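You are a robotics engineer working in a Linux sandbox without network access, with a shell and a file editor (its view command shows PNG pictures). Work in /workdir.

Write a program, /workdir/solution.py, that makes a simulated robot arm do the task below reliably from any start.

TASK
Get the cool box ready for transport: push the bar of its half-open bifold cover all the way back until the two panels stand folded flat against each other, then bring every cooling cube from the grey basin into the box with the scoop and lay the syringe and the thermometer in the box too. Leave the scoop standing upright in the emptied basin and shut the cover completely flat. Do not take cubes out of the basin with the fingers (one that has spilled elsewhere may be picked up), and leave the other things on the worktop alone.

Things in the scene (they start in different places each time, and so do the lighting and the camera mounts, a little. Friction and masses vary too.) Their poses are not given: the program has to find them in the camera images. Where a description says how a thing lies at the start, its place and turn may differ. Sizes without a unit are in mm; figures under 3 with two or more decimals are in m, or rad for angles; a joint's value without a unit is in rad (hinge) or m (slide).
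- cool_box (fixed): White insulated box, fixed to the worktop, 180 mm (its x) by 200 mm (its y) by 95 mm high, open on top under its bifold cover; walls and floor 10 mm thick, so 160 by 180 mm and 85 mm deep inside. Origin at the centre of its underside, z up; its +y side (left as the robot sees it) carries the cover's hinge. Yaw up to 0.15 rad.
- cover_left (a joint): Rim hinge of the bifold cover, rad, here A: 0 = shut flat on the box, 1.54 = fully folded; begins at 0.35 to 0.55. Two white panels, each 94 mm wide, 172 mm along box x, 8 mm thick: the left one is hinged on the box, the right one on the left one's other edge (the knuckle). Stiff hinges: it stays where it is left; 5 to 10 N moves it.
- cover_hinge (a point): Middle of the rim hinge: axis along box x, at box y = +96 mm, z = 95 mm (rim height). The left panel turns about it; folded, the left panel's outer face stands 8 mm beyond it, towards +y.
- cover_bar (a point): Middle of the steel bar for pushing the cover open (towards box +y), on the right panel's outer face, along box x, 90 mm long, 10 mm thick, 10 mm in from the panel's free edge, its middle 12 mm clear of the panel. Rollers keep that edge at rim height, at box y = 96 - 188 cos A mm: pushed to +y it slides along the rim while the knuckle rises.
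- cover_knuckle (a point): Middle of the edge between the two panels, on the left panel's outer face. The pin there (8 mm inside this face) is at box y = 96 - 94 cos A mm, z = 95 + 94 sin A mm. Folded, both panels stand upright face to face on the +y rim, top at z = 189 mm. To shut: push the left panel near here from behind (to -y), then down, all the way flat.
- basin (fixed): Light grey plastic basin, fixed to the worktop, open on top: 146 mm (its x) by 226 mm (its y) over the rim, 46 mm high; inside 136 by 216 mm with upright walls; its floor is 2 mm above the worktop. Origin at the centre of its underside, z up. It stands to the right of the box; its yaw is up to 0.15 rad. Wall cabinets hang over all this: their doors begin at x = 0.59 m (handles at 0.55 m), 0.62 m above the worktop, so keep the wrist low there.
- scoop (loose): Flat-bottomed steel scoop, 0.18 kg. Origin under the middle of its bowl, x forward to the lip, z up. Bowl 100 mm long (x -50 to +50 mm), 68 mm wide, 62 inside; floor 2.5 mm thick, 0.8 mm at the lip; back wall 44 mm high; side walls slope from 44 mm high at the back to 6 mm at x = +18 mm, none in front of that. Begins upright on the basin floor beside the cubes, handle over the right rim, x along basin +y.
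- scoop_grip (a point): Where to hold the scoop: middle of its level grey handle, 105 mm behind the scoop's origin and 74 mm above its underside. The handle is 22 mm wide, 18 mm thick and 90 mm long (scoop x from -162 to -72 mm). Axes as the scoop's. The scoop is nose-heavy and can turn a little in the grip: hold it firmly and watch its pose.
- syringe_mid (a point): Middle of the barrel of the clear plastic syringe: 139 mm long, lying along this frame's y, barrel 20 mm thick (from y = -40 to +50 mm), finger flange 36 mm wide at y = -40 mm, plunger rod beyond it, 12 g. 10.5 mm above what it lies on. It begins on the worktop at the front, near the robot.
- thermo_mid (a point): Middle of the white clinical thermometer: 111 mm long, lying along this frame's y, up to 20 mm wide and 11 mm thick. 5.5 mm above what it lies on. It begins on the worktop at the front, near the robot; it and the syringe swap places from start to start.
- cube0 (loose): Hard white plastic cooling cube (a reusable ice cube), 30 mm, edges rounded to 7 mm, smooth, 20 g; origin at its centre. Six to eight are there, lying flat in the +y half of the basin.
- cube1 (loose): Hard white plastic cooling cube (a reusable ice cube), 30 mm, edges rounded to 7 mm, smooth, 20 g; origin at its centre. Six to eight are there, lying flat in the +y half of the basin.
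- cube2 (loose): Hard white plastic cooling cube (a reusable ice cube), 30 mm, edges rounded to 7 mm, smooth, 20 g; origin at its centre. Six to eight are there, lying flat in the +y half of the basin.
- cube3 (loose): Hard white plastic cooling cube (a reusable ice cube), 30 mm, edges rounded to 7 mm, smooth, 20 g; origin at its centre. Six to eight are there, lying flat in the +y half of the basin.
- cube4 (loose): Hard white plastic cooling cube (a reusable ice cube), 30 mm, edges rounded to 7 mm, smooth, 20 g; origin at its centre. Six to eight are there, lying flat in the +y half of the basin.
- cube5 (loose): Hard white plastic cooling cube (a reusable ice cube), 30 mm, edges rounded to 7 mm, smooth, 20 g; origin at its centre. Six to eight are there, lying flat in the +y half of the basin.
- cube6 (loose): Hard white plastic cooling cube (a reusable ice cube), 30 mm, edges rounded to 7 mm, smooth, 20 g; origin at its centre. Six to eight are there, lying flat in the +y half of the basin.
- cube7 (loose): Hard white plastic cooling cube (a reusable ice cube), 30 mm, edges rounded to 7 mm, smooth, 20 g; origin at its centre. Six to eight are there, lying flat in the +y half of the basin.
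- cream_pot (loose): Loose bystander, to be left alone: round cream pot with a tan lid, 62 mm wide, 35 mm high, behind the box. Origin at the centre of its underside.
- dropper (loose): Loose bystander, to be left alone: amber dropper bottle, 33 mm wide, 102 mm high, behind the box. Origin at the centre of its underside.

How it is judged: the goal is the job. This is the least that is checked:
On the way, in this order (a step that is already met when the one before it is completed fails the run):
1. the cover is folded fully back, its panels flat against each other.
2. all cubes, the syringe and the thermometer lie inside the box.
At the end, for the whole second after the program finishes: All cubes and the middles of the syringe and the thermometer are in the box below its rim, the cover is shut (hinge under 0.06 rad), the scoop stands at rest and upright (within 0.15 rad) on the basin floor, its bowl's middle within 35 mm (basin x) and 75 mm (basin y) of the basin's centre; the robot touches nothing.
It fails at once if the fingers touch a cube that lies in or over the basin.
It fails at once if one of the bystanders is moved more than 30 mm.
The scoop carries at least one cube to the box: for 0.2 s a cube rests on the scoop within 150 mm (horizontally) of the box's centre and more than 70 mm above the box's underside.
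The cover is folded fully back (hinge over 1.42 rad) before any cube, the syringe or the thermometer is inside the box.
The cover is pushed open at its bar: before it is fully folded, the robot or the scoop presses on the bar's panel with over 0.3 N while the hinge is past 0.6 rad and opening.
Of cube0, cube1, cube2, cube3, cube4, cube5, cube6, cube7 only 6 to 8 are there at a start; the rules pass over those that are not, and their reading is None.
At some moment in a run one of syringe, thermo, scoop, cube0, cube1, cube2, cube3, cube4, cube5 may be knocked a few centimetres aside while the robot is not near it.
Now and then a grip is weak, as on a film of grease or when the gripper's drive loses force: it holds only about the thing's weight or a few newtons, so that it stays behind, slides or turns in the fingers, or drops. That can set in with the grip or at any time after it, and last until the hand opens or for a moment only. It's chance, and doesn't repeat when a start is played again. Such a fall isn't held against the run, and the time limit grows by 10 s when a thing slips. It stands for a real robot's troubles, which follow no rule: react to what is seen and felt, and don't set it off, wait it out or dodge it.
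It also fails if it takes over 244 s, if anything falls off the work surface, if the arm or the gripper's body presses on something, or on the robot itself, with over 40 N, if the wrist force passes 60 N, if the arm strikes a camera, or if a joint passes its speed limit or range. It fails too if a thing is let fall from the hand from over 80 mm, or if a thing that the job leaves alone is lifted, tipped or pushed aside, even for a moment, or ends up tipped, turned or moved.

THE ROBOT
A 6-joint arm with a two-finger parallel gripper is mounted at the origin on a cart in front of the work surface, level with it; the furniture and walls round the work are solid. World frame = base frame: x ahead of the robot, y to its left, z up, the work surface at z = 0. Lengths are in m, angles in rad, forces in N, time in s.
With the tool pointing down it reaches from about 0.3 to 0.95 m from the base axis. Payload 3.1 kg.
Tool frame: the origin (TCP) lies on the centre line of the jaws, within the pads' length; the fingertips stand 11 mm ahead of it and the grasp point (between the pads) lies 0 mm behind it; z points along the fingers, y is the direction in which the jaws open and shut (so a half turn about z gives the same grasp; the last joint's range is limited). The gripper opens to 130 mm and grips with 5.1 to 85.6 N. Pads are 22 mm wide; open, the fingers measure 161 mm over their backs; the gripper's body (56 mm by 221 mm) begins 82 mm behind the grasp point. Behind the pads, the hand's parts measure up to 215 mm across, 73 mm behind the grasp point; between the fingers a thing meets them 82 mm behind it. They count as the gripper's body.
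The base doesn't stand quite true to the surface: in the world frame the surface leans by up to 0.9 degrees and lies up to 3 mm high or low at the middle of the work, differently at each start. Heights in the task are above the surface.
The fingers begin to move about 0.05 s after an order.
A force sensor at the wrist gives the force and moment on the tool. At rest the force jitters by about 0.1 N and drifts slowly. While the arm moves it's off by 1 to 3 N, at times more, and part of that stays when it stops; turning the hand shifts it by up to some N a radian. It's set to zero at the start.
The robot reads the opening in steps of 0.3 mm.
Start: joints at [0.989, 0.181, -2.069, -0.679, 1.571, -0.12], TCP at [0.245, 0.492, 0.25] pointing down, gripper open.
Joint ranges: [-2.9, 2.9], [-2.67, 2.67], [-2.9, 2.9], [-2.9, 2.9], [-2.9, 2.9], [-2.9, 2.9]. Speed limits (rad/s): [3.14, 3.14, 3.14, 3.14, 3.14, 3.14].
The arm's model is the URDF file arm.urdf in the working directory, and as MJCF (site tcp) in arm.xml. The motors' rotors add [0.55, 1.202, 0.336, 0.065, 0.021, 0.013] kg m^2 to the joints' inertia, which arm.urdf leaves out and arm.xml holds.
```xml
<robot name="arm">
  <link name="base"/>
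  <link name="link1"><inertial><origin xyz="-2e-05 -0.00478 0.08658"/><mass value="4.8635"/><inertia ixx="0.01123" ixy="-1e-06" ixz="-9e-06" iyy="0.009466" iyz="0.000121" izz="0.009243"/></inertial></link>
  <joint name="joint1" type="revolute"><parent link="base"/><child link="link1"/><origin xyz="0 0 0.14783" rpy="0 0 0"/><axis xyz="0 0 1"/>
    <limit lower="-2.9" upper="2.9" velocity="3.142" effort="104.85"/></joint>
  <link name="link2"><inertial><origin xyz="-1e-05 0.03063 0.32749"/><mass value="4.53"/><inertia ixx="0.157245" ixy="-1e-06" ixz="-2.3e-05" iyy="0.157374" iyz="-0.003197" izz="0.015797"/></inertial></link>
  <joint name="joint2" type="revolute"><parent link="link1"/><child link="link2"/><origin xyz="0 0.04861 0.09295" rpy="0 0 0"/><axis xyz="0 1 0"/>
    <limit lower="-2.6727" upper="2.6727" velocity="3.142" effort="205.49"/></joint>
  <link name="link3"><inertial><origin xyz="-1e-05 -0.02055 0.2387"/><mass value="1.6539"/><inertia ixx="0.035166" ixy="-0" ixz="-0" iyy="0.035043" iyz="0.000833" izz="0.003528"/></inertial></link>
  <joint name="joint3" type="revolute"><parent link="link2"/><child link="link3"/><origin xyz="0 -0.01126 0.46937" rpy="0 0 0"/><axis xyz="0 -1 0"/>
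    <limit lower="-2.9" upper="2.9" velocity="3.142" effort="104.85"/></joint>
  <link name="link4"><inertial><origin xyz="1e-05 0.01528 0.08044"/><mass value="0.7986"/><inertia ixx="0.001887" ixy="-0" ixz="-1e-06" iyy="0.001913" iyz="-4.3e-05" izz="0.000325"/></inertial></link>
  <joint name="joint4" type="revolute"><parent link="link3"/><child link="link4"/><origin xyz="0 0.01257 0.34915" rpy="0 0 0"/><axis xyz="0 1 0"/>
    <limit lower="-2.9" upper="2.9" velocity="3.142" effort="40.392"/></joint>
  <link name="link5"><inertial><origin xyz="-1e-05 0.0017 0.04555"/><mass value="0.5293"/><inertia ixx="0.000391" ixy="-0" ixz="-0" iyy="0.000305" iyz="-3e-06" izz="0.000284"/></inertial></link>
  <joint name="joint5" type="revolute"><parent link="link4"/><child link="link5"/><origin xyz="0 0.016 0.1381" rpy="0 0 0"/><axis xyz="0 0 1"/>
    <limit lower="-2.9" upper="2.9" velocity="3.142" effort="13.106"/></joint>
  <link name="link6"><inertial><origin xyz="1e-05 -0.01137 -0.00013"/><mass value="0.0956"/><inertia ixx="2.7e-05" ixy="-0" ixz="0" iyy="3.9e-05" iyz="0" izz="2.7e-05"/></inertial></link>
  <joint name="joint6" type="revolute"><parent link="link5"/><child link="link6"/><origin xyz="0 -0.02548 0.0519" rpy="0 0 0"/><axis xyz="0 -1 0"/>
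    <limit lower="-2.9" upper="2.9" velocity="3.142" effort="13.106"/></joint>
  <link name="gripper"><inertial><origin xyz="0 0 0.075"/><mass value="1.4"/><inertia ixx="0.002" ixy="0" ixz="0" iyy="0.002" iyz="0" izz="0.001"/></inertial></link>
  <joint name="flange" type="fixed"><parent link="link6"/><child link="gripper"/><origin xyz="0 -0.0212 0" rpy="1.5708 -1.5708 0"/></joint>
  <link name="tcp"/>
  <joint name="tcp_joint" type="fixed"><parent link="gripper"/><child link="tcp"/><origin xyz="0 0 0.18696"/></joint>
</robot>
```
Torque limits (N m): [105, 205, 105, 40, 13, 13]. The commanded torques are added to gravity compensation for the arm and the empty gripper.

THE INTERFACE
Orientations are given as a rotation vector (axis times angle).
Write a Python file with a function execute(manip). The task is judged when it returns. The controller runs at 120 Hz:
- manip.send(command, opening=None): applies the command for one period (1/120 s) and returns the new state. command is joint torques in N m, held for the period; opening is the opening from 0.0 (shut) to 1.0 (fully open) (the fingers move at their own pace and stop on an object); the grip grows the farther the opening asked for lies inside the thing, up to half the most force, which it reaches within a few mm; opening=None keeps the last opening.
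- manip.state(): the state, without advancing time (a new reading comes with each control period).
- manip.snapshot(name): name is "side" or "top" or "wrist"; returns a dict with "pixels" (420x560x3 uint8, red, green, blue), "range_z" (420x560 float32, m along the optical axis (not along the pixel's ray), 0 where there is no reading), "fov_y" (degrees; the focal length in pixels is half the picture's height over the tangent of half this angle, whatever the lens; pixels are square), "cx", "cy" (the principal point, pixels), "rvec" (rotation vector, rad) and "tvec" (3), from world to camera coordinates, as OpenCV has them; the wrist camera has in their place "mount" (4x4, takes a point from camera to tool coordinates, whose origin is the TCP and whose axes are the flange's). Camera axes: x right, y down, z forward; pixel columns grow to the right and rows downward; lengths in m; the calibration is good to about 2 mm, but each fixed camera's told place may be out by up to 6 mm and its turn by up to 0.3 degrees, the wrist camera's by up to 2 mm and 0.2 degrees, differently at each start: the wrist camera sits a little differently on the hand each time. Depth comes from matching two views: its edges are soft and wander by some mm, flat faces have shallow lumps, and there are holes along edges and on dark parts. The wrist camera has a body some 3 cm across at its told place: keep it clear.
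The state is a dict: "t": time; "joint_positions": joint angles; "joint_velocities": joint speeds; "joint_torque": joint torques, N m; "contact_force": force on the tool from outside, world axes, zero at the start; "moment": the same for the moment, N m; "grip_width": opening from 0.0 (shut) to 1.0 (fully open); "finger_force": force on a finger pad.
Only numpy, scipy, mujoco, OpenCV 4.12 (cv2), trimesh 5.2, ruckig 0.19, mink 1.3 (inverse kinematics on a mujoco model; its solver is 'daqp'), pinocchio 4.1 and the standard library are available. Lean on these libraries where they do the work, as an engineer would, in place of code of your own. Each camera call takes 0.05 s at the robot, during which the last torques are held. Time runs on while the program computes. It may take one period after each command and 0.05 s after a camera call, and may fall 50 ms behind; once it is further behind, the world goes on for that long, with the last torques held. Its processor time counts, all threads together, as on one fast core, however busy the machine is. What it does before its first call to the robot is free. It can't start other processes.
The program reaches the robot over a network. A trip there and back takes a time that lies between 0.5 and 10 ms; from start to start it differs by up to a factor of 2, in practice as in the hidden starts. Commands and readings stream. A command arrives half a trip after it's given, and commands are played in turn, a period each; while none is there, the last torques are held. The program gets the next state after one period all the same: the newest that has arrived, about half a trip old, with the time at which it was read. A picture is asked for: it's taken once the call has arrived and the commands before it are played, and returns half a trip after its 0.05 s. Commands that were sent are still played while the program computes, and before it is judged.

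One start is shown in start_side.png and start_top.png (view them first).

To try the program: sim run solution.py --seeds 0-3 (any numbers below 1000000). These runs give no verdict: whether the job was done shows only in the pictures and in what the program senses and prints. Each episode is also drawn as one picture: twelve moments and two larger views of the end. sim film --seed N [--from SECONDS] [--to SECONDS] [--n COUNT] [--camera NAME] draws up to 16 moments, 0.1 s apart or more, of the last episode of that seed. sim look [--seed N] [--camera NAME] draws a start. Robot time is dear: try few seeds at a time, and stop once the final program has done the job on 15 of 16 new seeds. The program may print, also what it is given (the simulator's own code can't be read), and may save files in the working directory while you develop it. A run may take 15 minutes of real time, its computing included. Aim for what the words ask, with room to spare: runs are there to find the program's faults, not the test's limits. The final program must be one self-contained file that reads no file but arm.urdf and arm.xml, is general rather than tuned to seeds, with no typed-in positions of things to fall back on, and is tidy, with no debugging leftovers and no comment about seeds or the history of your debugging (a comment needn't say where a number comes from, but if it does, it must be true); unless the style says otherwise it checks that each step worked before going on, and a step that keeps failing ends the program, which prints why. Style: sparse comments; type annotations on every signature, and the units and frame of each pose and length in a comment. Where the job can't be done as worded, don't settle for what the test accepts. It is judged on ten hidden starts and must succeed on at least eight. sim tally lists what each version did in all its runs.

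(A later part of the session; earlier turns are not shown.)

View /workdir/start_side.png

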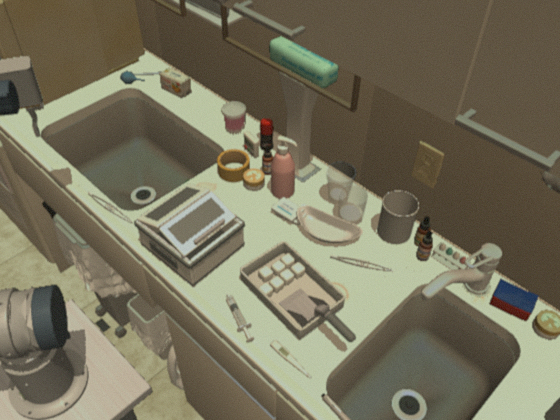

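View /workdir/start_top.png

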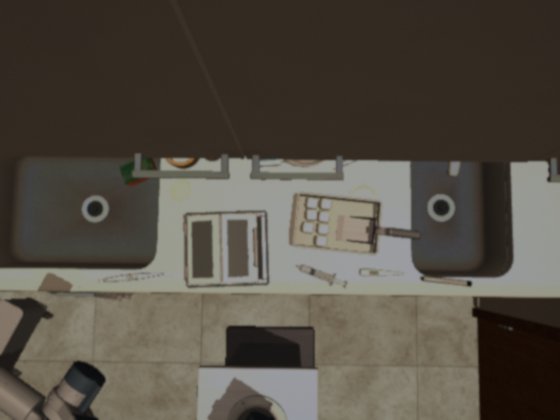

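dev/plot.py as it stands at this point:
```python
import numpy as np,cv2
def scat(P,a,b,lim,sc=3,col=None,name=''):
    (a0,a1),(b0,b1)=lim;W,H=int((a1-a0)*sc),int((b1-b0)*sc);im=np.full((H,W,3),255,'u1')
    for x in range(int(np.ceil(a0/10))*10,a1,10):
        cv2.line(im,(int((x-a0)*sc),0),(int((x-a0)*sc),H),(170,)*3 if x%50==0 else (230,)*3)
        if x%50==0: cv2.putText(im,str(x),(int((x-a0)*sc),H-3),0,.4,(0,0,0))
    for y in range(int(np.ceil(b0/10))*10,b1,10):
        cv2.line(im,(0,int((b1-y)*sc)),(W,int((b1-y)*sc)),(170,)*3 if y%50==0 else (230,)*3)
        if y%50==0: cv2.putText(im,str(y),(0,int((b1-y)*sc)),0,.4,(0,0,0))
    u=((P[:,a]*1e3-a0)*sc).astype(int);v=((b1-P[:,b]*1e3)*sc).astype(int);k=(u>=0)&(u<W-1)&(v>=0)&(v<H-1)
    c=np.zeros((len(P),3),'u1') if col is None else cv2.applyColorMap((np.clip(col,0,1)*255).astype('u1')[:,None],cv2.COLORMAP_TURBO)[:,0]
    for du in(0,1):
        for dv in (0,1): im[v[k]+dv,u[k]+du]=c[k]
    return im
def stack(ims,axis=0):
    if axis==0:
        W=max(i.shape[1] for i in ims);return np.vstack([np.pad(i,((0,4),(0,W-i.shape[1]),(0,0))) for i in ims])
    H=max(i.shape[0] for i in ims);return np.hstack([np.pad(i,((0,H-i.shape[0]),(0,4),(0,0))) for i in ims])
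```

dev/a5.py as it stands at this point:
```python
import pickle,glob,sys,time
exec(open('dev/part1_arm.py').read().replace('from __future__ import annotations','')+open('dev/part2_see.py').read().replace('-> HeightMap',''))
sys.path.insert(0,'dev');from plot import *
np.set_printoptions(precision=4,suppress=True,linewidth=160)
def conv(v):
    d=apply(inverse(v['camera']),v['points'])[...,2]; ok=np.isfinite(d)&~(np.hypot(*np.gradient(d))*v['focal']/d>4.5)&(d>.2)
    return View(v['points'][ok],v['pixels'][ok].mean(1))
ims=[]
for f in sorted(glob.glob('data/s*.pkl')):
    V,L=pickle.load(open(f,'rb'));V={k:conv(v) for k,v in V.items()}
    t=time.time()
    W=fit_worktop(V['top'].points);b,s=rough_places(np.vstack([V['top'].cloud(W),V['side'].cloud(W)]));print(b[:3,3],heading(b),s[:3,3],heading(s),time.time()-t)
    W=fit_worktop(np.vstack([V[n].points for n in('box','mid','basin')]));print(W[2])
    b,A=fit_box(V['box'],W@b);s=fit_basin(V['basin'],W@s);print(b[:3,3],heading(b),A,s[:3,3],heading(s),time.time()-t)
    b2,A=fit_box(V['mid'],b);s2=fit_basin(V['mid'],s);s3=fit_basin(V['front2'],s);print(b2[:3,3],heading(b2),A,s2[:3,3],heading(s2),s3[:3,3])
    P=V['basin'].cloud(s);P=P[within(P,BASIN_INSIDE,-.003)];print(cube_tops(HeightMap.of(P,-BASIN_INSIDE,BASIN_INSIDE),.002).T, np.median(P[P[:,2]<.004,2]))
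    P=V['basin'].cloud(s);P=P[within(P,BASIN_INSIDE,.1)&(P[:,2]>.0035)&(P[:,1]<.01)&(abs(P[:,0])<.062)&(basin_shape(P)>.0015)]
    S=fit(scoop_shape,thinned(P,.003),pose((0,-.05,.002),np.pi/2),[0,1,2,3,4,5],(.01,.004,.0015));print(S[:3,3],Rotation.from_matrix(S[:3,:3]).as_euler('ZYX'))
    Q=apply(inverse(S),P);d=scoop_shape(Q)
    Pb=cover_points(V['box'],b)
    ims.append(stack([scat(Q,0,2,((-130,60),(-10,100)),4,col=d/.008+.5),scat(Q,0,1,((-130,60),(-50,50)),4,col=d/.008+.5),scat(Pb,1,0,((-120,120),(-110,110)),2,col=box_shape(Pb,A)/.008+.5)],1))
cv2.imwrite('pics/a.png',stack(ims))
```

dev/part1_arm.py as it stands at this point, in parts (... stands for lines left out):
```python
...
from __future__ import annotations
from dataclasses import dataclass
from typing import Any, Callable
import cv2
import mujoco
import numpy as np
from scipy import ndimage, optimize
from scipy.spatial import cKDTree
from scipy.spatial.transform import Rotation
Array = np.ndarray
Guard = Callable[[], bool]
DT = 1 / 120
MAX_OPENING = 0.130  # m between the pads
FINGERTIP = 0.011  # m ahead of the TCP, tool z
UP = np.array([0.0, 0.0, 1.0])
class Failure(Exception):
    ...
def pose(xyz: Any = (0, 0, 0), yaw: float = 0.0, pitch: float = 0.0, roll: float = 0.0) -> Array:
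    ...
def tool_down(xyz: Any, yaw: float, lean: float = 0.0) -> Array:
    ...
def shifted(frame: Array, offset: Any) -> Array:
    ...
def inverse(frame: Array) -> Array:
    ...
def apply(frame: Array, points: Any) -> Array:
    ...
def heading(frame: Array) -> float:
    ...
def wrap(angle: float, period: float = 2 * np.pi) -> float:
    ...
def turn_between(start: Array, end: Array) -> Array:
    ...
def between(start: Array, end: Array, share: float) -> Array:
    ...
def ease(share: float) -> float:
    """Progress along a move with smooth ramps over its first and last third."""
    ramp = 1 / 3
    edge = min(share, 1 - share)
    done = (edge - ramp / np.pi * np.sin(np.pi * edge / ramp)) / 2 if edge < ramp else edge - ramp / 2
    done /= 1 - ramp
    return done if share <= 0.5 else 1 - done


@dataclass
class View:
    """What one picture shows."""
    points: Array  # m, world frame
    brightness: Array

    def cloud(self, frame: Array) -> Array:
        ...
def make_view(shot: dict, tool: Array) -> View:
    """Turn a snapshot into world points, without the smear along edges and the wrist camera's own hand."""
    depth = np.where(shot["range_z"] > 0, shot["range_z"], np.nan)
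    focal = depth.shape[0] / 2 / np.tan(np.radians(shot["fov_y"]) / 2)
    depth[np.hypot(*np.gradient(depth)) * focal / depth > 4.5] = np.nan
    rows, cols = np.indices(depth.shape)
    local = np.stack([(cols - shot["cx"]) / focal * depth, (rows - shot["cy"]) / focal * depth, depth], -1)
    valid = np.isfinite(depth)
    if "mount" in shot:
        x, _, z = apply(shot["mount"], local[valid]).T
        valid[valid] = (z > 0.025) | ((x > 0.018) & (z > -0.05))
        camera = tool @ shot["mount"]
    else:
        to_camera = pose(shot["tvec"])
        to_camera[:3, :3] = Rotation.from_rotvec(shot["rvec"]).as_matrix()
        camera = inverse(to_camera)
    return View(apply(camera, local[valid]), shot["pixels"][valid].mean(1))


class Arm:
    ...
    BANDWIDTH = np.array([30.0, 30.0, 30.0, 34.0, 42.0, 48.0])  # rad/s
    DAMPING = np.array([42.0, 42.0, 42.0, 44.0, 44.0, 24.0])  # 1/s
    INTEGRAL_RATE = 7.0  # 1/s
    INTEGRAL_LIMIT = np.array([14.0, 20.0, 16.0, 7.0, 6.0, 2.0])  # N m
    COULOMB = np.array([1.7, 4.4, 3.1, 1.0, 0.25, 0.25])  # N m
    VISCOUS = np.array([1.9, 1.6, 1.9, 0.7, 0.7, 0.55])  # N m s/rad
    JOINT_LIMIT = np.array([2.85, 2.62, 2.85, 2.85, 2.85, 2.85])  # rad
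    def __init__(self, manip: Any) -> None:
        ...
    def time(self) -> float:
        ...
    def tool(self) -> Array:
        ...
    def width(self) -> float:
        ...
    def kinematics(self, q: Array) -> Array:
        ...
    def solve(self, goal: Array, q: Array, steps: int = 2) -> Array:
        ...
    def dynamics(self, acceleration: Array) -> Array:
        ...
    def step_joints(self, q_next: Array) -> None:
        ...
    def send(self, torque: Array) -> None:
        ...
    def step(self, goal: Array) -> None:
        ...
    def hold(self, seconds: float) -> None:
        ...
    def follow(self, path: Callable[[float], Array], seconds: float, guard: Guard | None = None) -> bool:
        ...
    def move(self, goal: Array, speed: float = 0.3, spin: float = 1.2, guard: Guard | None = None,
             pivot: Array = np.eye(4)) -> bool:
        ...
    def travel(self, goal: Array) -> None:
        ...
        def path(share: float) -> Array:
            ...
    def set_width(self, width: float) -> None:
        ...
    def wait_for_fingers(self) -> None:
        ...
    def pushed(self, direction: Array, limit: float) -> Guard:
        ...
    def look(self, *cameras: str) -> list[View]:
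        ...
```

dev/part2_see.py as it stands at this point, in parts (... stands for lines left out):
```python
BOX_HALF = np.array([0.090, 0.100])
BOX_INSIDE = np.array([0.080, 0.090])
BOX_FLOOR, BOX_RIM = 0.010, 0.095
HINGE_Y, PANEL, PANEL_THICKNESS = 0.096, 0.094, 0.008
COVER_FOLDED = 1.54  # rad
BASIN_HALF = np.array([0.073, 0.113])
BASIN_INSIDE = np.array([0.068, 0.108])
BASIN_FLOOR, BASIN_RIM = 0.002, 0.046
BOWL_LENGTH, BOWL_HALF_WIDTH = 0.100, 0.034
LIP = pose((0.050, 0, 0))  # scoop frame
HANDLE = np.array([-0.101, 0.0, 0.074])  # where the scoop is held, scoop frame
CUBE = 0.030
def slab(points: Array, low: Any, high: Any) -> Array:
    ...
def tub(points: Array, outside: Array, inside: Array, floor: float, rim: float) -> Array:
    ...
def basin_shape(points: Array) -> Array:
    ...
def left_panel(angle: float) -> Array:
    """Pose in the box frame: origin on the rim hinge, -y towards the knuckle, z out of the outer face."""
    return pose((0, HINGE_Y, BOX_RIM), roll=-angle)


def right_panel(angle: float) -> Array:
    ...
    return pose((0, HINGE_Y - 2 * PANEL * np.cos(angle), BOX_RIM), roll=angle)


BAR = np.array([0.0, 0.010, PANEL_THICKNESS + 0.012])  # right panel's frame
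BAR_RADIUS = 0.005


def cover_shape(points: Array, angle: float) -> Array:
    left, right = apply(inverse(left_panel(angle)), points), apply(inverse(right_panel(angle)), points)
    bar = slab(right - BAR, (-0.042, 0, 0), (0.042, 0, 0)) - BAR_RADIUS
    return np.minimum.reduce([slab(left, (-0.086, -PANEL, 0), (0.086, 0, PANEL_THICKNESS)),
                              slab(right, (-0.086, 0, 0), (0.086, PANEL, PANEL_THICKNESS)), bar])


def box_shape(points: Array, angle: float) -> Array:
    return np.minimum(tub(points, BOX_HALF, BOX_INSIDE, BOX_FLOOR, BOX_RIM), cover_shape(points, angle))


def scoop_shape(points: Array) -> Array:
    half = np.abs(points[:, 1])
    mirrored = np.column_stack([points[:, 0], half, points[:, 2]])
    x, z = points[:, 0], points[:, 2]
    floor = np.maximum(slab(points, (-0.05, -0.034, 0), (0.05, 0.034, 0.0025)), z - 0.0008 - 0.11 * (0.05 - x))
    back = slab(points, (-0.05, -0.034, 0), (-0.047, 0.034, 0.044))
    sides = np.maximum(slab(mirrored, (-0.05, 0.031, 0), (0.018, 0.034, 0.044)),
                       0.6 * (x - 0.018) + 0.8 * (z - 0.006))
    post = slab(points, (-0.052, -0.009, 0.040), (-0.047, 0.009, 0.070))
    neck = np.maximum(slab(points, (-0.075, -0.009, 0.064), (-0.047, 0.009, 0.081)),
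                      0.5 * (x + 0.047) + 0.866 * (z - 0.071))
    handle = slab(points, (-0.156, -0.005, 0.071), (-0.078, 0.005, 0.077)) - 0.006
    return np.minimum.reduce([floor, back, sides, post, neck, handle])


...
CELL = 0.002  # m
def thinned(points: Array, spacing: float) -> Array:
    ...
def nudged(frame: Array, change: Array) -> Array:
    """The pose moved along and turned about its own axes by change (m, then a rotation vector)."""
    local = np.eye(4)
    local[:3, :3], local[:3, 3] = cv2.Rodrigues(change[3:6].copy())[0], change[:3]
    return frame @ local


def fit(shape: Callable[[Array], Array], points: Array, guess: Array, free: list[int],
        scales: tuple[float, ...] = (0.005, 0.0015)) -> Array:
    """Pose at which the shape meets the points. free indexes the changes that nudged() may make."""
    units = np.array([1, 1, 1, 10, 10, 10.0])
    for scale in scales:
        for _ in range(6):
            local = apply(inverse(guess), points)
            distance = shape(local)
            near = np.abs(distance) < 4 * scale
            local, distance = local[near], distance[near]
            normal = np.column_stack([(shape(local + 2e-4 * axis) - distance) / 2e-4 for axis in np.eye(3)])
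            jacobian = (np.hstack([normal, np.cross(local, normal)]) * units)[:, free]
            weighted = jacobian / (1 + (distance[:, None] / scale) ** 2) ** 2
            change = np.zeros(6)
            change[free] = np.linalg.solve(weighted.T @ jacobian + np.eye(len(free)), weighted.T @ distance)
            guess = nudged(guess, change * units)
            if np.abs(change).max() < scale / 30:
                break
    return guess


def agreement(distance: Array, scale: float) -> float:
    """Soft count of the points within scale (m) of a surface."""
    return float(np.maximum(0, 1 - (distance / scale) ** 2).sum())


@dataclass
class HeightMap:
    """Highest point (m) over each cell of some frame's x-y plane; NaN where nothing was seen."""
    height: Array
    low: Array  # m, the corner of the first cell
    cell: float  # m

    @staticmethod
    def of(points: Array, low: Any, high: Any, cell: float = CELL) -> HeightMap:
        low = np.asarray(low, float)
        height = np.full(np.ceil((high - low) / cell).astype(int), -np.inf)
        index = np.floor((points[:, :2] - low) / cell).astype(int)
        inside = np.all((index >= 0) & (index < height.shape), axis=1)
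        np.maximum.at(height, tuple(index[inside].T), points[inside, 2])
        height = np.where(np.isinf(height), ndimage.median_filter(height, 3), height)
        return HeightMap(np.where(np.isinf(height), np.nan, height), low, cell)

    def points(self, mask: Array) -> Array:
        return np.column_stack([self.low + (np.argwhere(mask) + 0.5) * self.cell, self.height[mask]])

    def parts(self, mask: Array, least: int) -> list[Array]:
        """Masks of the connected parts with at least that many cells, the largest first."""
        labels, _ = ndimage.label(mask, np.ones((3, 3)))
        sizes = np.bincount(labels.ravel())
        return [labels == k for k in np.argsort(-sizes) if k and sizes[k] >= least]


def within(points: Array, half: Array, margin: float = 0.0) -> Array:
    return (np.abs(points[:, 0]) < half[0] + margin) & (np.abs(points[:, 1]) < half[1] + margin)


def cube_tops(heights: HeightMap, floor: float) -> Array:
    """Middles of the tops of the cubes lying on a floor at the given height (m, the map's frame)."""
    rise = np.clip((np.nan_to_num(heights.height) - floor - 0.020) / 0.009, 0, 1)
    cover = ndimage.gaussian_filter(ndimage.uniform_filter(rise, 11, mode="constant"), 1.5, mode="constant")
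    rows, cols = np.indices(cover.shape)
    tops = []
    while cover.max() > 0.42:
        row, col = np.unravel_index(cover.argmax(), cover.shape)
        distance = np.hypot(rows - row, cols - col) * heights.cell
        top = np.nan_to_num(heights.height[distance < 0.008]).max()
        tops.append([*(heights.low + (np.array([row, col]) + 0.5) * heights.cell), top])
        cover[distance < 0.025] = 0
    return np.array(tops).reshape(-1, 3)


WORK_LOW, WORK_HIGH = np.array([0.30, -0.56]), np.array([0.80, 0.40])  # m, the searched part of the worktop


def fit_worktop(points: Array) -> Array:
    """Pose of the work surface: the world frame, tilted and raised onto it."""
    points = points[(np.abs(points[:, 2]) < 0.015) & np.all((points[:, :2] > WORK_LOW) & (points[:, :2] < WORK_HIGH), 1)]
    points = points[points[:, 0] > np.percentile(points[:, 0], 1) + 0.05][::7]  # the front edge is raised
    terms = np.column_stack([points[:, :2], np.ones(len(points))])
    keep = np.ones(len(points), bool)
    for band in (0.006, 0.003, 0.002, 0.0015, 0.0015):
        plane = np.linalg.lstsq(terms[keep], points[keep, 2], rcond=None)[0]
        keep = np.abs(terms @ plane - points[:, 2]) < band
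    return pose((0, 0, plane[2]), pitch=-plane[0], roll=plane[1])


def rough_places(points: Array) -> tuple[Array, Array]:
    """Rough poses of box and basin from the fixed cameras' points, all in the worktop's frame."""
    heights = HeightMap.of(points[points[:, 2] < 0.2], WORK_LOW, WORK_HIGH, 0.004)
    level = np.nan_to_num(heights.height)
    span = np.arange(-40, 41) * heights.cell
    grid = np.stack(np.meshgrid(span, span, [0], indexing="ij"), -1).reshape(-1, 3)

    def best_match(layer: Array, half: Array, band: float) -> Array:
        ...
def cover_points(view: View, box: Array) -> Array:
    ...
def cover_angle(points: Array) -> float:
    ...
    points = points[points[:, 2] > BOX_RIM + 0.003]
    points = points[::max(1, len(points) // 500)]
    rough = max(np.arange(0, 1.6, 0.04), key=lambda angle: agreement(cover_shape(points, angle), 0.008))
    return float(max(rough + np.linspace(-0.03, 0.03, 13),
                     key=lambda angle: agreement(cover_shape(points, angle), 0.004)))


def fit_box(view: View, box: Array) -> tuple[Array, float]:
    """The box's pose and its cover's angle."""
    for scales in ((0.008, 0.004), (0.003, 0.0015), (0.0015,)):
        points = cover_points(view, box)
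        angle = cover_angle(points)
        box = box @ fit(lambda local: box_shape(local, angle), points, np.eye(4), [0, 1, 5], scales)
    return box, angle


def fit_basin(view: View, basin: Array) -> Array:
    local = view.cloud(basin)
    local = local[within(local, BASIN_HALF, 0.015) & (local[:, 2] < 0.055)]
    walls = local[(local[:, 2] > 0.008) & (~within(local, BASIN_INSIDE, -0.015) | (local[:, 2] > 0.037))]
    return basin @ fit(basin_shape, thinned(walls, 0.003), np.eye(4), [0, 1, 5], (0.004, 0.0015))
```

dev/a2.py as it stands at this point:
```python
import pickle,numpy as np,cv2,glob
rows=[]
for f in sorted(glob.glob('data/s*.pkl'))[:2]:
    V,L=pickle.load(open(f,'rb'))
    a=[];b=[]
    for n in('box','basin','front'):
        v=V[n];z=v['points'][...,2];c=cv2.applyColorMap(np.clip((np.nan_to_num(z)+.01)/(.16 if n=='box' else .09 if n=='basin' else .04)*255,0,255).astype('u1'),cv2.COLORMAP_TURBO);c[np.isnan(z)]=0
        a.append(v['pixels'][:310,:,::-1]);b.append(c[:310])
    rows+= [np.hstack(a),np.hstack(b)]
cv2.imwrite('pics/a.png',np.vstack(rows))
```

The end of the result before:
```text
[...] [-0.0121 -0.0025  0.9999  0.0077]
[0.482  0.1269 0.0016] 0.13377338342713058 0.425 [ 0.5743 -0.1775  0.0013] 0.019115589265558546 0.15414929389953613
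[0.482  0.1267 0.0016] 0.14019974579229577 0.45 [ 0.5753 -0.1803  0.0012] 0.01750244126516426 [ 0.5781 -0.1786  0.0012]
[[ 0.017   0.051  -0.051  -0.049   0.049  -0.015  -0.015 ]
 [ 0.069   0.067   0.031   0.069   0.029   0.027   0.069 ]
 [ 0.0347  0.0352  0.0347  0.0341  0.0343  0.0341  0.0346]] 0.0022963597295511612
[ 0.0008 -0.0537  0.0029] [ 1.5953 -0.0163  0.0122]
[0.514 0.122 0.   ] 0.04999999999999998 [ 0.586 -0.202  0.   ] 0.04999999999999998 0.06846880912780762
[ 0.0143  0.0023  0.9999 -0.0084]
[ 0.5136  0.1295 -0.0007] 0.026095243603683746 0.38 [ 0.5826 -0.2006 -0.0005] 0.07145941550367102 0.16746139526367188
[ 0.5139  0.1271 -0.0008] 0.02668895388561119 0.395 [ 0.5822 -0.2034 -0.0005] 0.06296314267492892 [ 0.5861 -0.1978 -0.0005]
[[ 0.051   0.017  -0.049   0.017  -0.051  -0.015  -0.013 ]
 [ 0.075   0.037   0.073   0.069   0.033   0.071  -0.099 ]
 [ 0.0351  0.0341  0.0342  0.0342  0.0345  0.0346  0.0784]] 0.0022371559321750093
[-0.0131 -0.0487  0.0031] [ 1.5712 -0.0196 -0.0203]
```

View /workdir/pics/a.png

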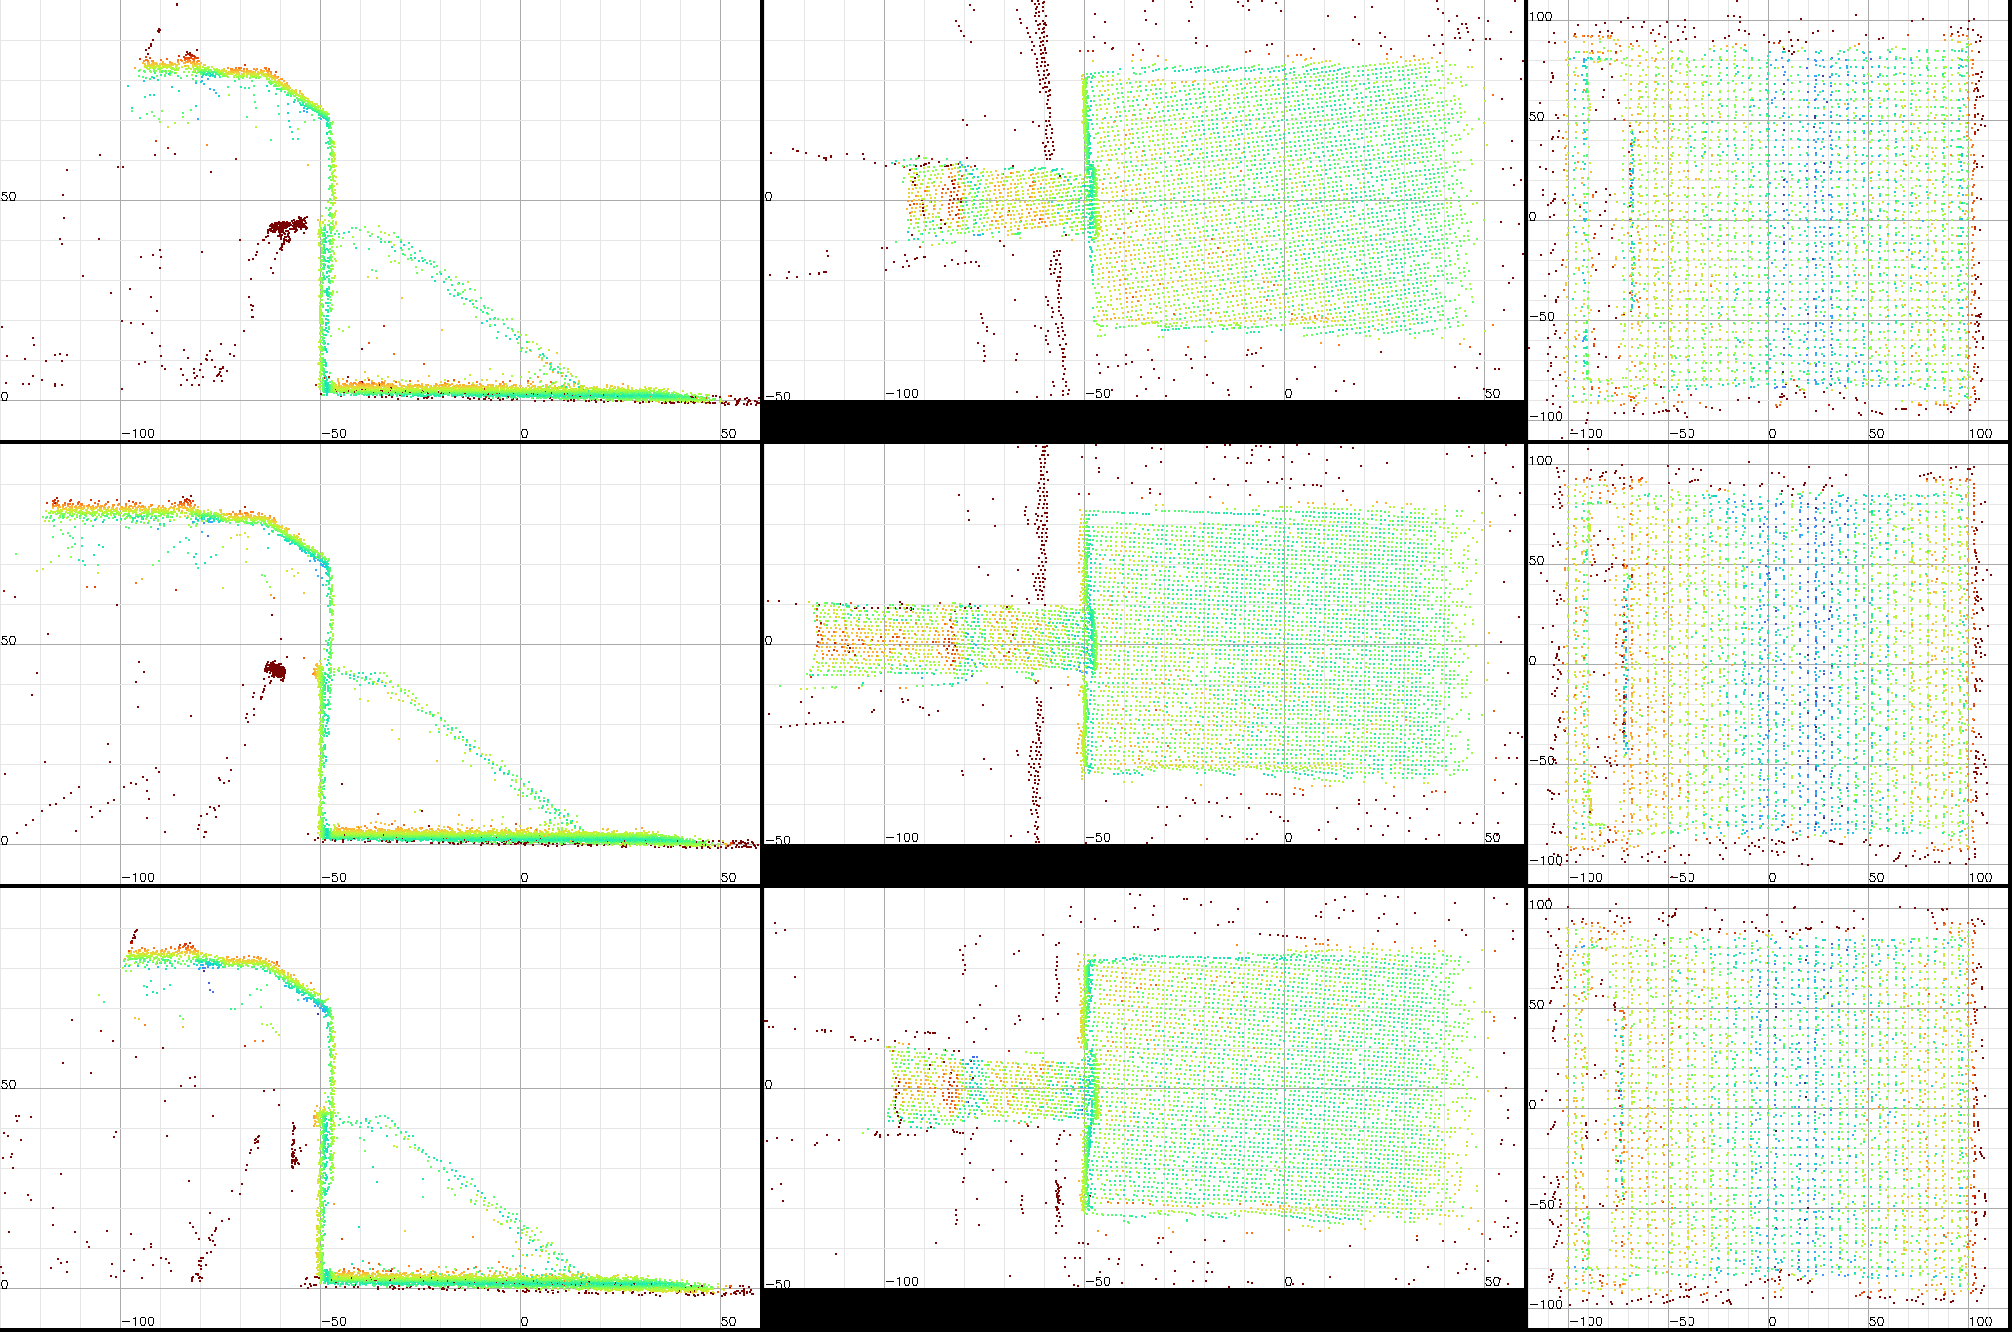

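```bash
cd /workdir; python - <<'E'
s=open('dev/part1_arm.py').read()
s=s.replace('''    brightness: Array
''','''    eye: Array  # m, world frame: where the camera was
''').replace('shot["pixels"][valid].mean(1))','camera[:3, 3])')
open('dev/part1_arm.py','w').write(s)
s=open('dev/part2_see.py').read()
a=s.index('def fit(shape');b=s.index('def agreement')
s=s[:a]+'''@dataclass
class Surface:
    """Samples of a shape's surface, m, in the shape's frame."""
    points: Array
    normals: Array
    spacing: float

    @staticmethod
    def of(shape: Callable[[Array], Array], low: Any, high: Any, spacing: float) -> Surface:
        axes = [np.arange(a - 0.7 * spacing, b + spacing, spacing / 2) for a, b in zip(low, high)]
        points = np.stack(np.meshgrid(*axes), -1).reshape(-1, 3)
        distance = shape(points)
        shell = (distance > 0) & (distance < 0.6 * spacing)
        points, distance = points[shell], distance[shell, None]
        normals = np.column_stack([shape(points + 1e-5 * axis) - shape(points - 1e-5 * axis) for axis in np.eye(3)])
        normals /= np.linalg.norm(normals, axis=1, keepdims=True) + 1e-12
        flat = np.abs(shape(points - distance * normals / 2) - distance[:, 0] / 2) < 1e-4
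        keys = np.column_stack([np.floor(points / spacing), np.round(normals * 2)])[flat]
        keep = np.flatnonzero(flat)[np.unique(keys, axis=0, return_index=True)[1]]
        return Surface((points - distance * normals)[keep], normals[keep], spacing)

    def joined(self, other: Surface, place: Array) -> Surface:
        """This surface with another one added at a pose in this one's frame."""
        return Surface(np.vstack([self.points, apply(place, other.points)]),
                       np.vstack([self.normals, other.normals @ place[:3, :3].T]), self.spacing)

    def fit(self, view: View, guess: Array, free: list[int], scales: tuple[float, ...]) -> Array:
        """Pose at which the faces turned to the camera meet the view's points.

        free indexes the changes that nudged() may make; scales (m) are the misfits tolerated, in turn.
        """
        sight = apply(inverse(guess), view.eye) - self.points
        facing = np.einsum("ij,ij->i", sight, self.normals) > 0.03 * np.linalg.norm(sight, axis=1)
        samples, normals = self.points[facing], self.normals[facing]
        tree = cKDTree(samples, balanced_tree=False)
        units = np.array([1, 1, 1, 10, 10, 10.0])
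        for scale in scales:
            for _ in range(6):
                local = view.cloud(guess)
                gap, index = tree.query(local, distance_upper_bound=3 * scale + self.spacing)
                local, gap, index = local[np.isfinite(gap)], gap[np.isfinite(gap)], index[np.isfinite(gap)]
                offset, normal = local - samples[index], normals[index]
                distance = np.einsum("ij,ij->i", offset, normal)
                beside = gap ** 2 - distance ** 2 > self.spacing ** 2
                normal[beside], distance[beside] = offset[beside] / gap[beside, None], gap[beside]
                jacobian = (np.hstack([normal, np.cross(local, normal)]) * units)[:, free]
                weighted = jacobian / (1 + (distance[:, None] / scale) ** 2) ** 2
                change = np.zeros(6)
                change[free] = np.linalg.solve(weighted.T @ jacobian + np.eye(len(free)), weighted.T @ distance)
                guess = nudged(guess, change * units)
                if np.abs(change).max() < scale / 30:
                    break
        return guess


SCOOP_SURFACE = Surface.of(scoop_shape, (-0.162, -0.034, 0), (0.05, 0.034, 0.085), 0.002)
BASIN_SURFACE = Surface.of(basin_shape, (*-BASIN_HALF, 0.004), (*BASIN_HALF, BASIN_RIM), 0.003)
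BOX_SURFACE = Surface.of(box_body_shape, (*-BOX_HALF, 0.03), (*BOX_HALF, BOX_RIM), 0.004)
PANEL_SURFACE = Surface.of(panel_shape, (-0.086, 0, 0), (0.086, PANEL, PANEL_THICKNESS), 0.004)
UPRIGHT, ANY_WAY = [0, 1, 5], [0, 1, 2, 3, 4, 5]


'''+s[b:]
a=s.index('def cover_shape');b=s.index('def scoop_shape')
s=s[:a]+'''def panel_shape(points: Array) -> Array:
    return slab(points, (-0.086, 0, 0), (0.086, PANEL, PANEL_THICKNESS))


def cover_shape(points: Array, angle: float) -> Array:
    left, right = apply(inverse(left_panel(angle)), points), apply(inverse(right_panel(angle)), points)
    bar = slab(right - BAR, (-0.042, 0, 0), (0.042, 0, 0)) - BAR_RADIUS
    return np.minimum.reduce([panel_shape(left), panel_shape(right), bar])


def box_body_shape(points: Array) -> Array:
    return tub(points, BOX_HALF, BOX_INSIDE, BOX_FLOOR, BOX_RIM)


'''+s[b:]
s=s.replace('''origin on the rim hinge, -y towards the knuckle, z out of the outer face."""
    return pose((0, HINGE_Y, BOX_RIM), roll=-angle)''','''origin on the rim hinge, y towards the knuckle, z out of the outer face."""
    return pose((0, HINGE_Y, BOX_RIM), yaw=np.pi, roll=angle)''')
s=s.replace("(-0.156, -0.005, 0.071), (-0.078, 0.005, 0.077)) - 0.006","(-0.154, -0.003, 0.073), (-0.080, 0.003, 0.076)) - 0.008")
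a=s.index('def fit_box')
s=s[:a]+'''def fit_box(view: View, box: Array) -> tuple[Array, float]:
    """The box's pose and its cover's angle."""
    for scales in ((0.008, 0.004), (0.003, 0.0015), (0.0015,)):
        points = cover_points(view, box)
        angle = cover_angle(points)
        surface = BOX_SURFACE.joined(PANEL_SURFACE, left_panel(angle)).joined(PANEL_SURFACE, right_panel(angle))
        box = surface.fit(View(apply(box, points), view.eye), box, UPRIGHT, scales)
    return box, angle


def fit_basin(view: View, basin: Array) -> Array:
    local = view.cloud(basin)
    local = local[within(local, BASIN_HALF, 0.015) & (local[:, 2] < 0.055)]
    walls = local[(local[:, 2] > 0.008) & (~within(local, BASIN_INSIDE, -0.012) | (local[:, 2] > 0.037))]
    return BASIN_SURFACE.fit(View(apply(basin, thinned(walls, 0.003)), view.eye), basin, UPRIGHT, (0.004, 0.0012))
'''
open('dev/part2_see.py','w').write(s)
s=open('dev/a5.py').read()
s=s.replace("v['pixels'][ok].mean(1)","v['camera'][:3,3]").replace("exec(open('dev/part1_arm.py').read().replace('from __future__ import annotations','')+open('dev/part2_see.py').read().replace('-> HeightMap',''))","t=time.time();exec(open('dev/part1_arm.py').read()+open('dev/part2_see.py').read());print(time.time()-t,len(SCOOP_SURFACE.points),len(BASIN_SURFACE.points),len(BOX_SURFACE.points))")
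s=s.replace("S=fit(scoop_shape,thinned(P,.003),pose((0,-.05,.002),np.pi/2),","S=SCOOP_SURFACE.fit(View(thinned(P,.003),apply(inverse(s),V['basin'].eye)),pose((0,-.05,.002),np.pi/2),").replace("box_shape(Pb,A)","np.minimum(box_body_shape(Pb),cover_shape(Pb,A))")
s=s.replace("scat(Pb,1,0,((-120,120),(-110,110)),2,","scat(Pb[abs(Pb[:,0])<.04],1,2,((-110,110),(60,160)),3,").replace("col=np.minimum(box_body_shape(Pb),cover_shape(Pb,A))/.008+.5","col=(np.minimum(box_body_shape(Pb),cover_shape(Pb,A))/.008+.5)[abs(Pb[:,0])<.04]").replace("(-130,60)","(-120,55)")
open('dev/a5.py','w').write(s)
E
python dev/a5.py
```

View /workdir/pics/a.png

```text
0.7475049495697021 10750 11698 7790
[0.514 0.11  0.   ] -0.09999999999999999 [ 0.574 -0.198  0.   ] -0.04999999999999998 0.06317663192749023
[ 0.005   0.0104  0.9999 -0.0006]
[0.5078 0.1026 0.003 ] -0.12404425488946075 0.47 [ 0.5634 -0.2065  0.0001] -0.07248799001963732 0.20084214210510254
[0.5074 0.1009 0.003 ] -0.12137528566009549 0.495 [ 0.5632 -0.2084  0.0001] -0.06513967076304897 [ 0.5635 -0.2039  0.0001]
[[-0.019  -0.049  -0.049   0.017   0.049   0.017  -0.015 ]
 [ 0.069   0.035   0.071   0.075   0.077   0.033   0.033 ]
 [ 0.034   0.0338  0.0343  0.0338  0.034   0.0339  0.0348]] 0.00226079819317553
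[ 0.001  -0.0534  0.0023] [ 1.5255 -0.0042  0.0012]
[0.482 0.13  0.   ] 0.15 [ 0.578 -0.178  0.   ] 0.0 0.0729374885559082
[-0.0121 -0.0025  0.9999  0.0077]
[0.4824 0.1271 0.0016] 0.13296307936379273 0.425 [ 0.5744 -0.1824  0.0013] 0.019228002344447114 0.17992091178894043
[0.4822 0.1263 0.0016] 0.1406687961402088 0.455 [ 0.5753 -0.1844  0.0013] 0.017497002423183847 [ 0.578  -0.1786  0.0012]
[[-0.049   0.049  -0.051   0.017  -0.015   0.051  -0.015 ]
 [ 0.073   0.033   0.037   0.073   0.031   0.071   0.073 ]
 [ 0.0341  0.0343  0.0347  0.0347  0.0341  0.0352  0.0346]] 0.0022963597295511604
[ 0.0009 -0.0515  0.0023] [ 1.5935 -0.0072  0.0037]
[0.514 0.122 0.   ] 0.04999999999999998 [ 0.586 -0.202  0.   ] 0.04999999999999998 0.061365604400634766
[ 0.0143  0.0023  0.9999 -0.0084]
[ 0.5145  0.1296 -0.0007] 0.027953003657437164 0.38 [ 0.5826 -0.2006 -0.0005] 0.07136584197507859 0.17916369438171387
[ 0.5146  0.1266 -0.0007] 0.025240164995945367 0.405 [ 0.5822 -0.2035 -0.0005] 0.06358680095707518 [ 0.5859 -0.1977 -0.0005]
[[ 0.051   0.017  -0.049   0.017  -0.051  -0.015 ]
 [ 0.075   0.037   0.073   0.069   0.033   0.071 ]
 [ 0.0351  0.0341  0.0342  0.0342  0.0345  0.0346]] 0.002237251135159667
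[-0.014  -0.0515  0.0023] [ 1.5723 -0.0044  0.0007]
```

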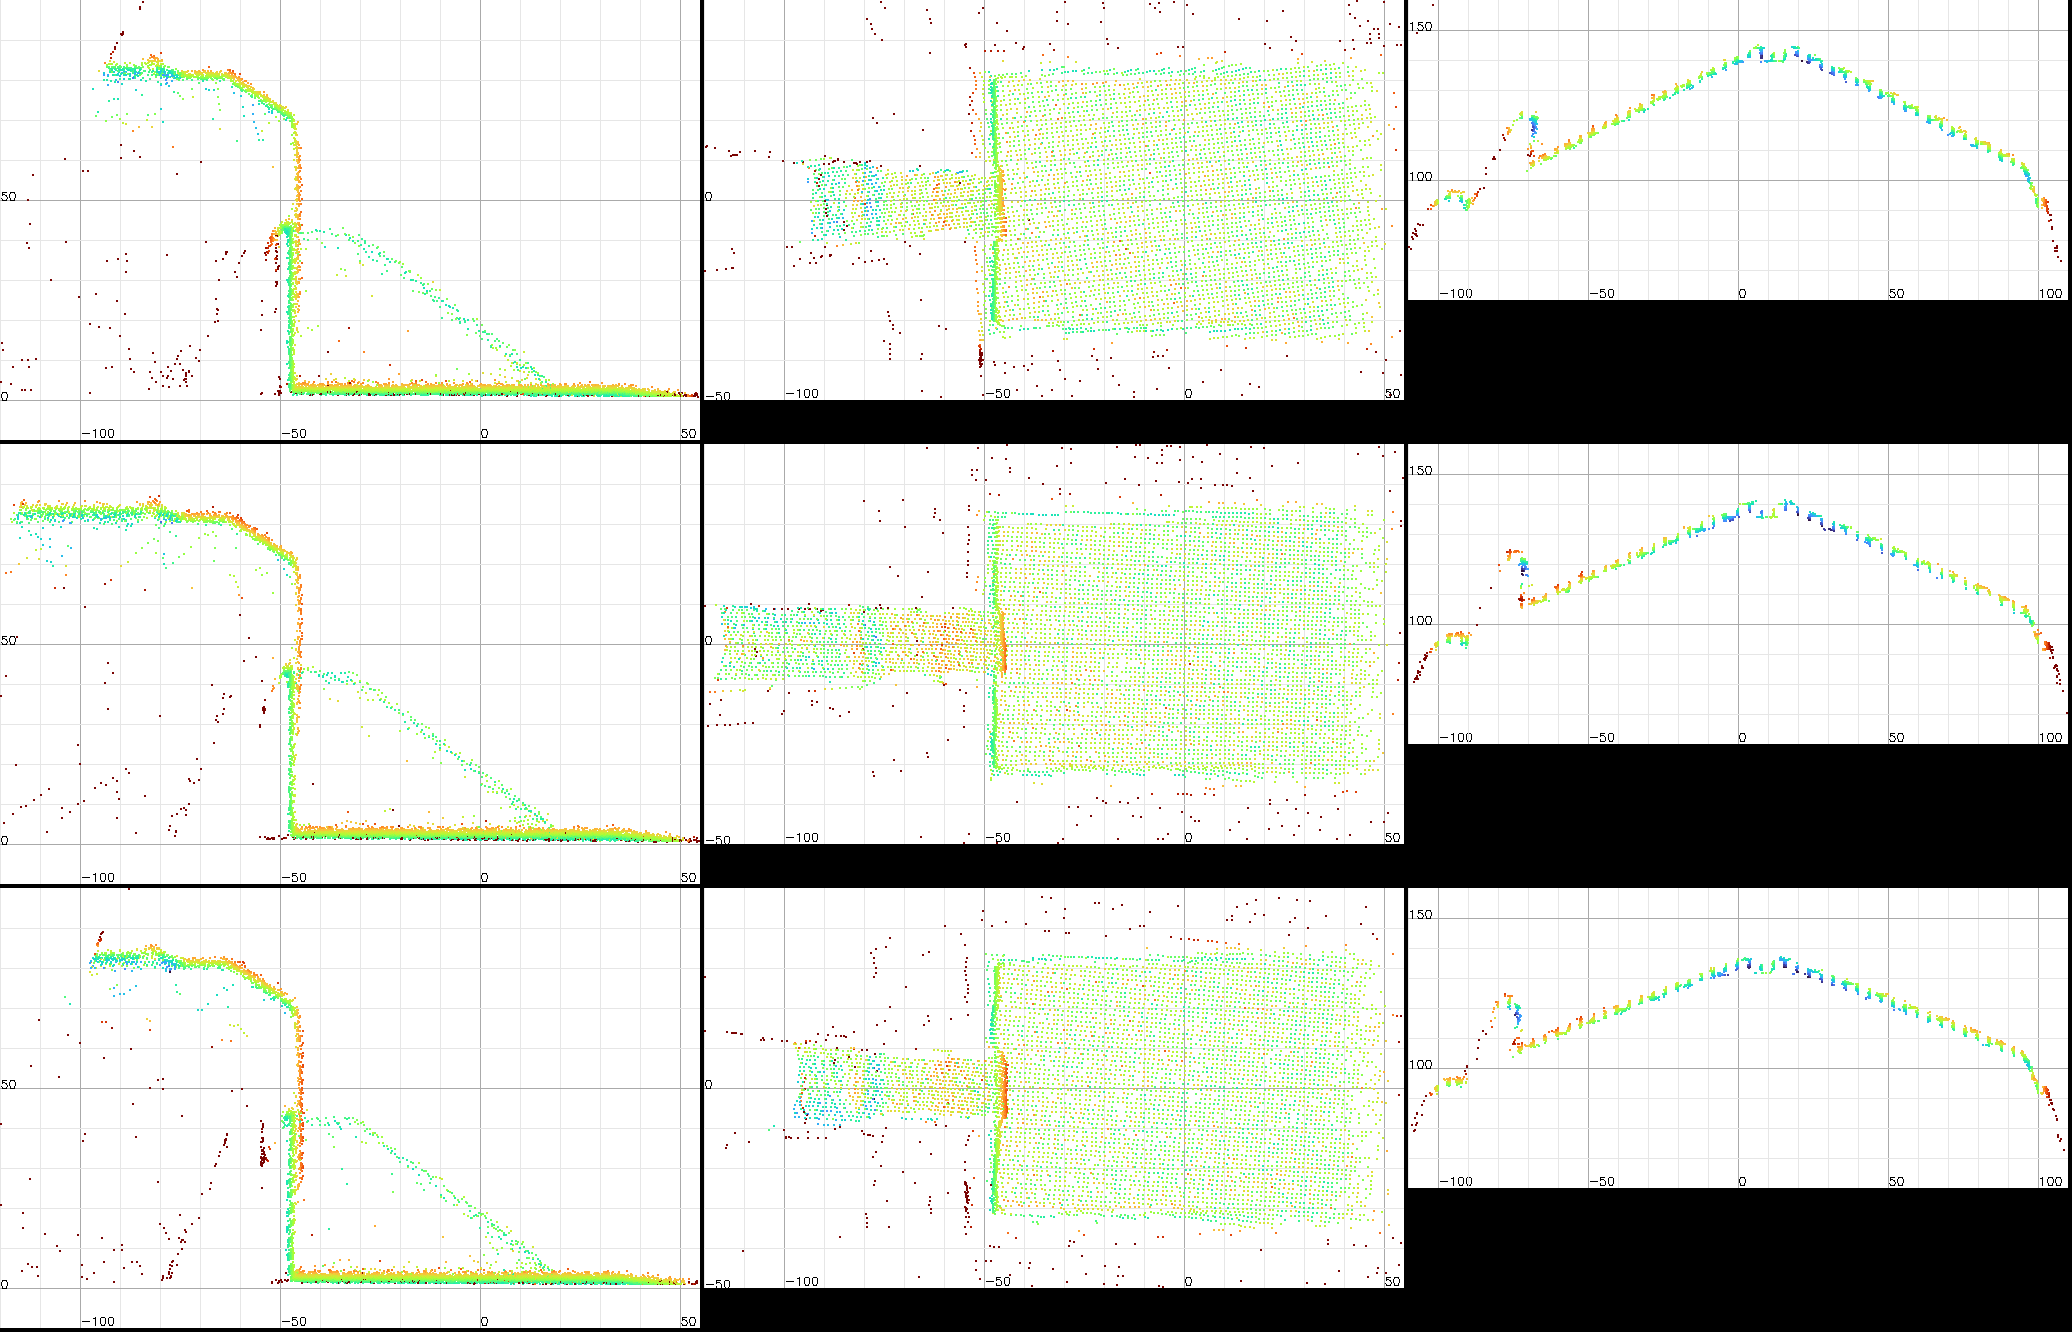

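```bash
cd /workdir; cat > dev/a6.py <<'E'
import pickle,glob,sys,time
exec(open('dev/part1_arm.py').read()+open('dev/part2_see.py').read())
sys.path.insert(0,'dev');from plot import *
np.set_printoptions(precision=4,suppress=True,linewidth=160)
rows=[]
for f in sorted(glob.glob('data/s*.pkl')):
    V,L=pickle.load(open(f,'rb'))
    P=np.vstack([V[n]['points'].reshape(-1,3) for n in('box','mid','basin')]);W=fit_worktop(P[np.isfinite(P[:,0])]);r=[]
    for n in('box','mid','basin','front2'):
        z=apply(inverse(W),V[n]['points'])[:305,:,2];z=cv2.medianBlur(np.nan_to_num(z).astype('f4'),5)
        r.append(cv2.applyColorMap(np.clip((z+.004)/.008*255,0,255).astype('u1'),cv2.COLORMAP_TURBO))
    rows.append(np.hstack(r))
cv2.imwrite('pics/a.png',cv2.resize(np.vstack(rows),None,fx=.8,fy=.8))
E
python dev/a6.py
```

View /workdir/pics/a.png

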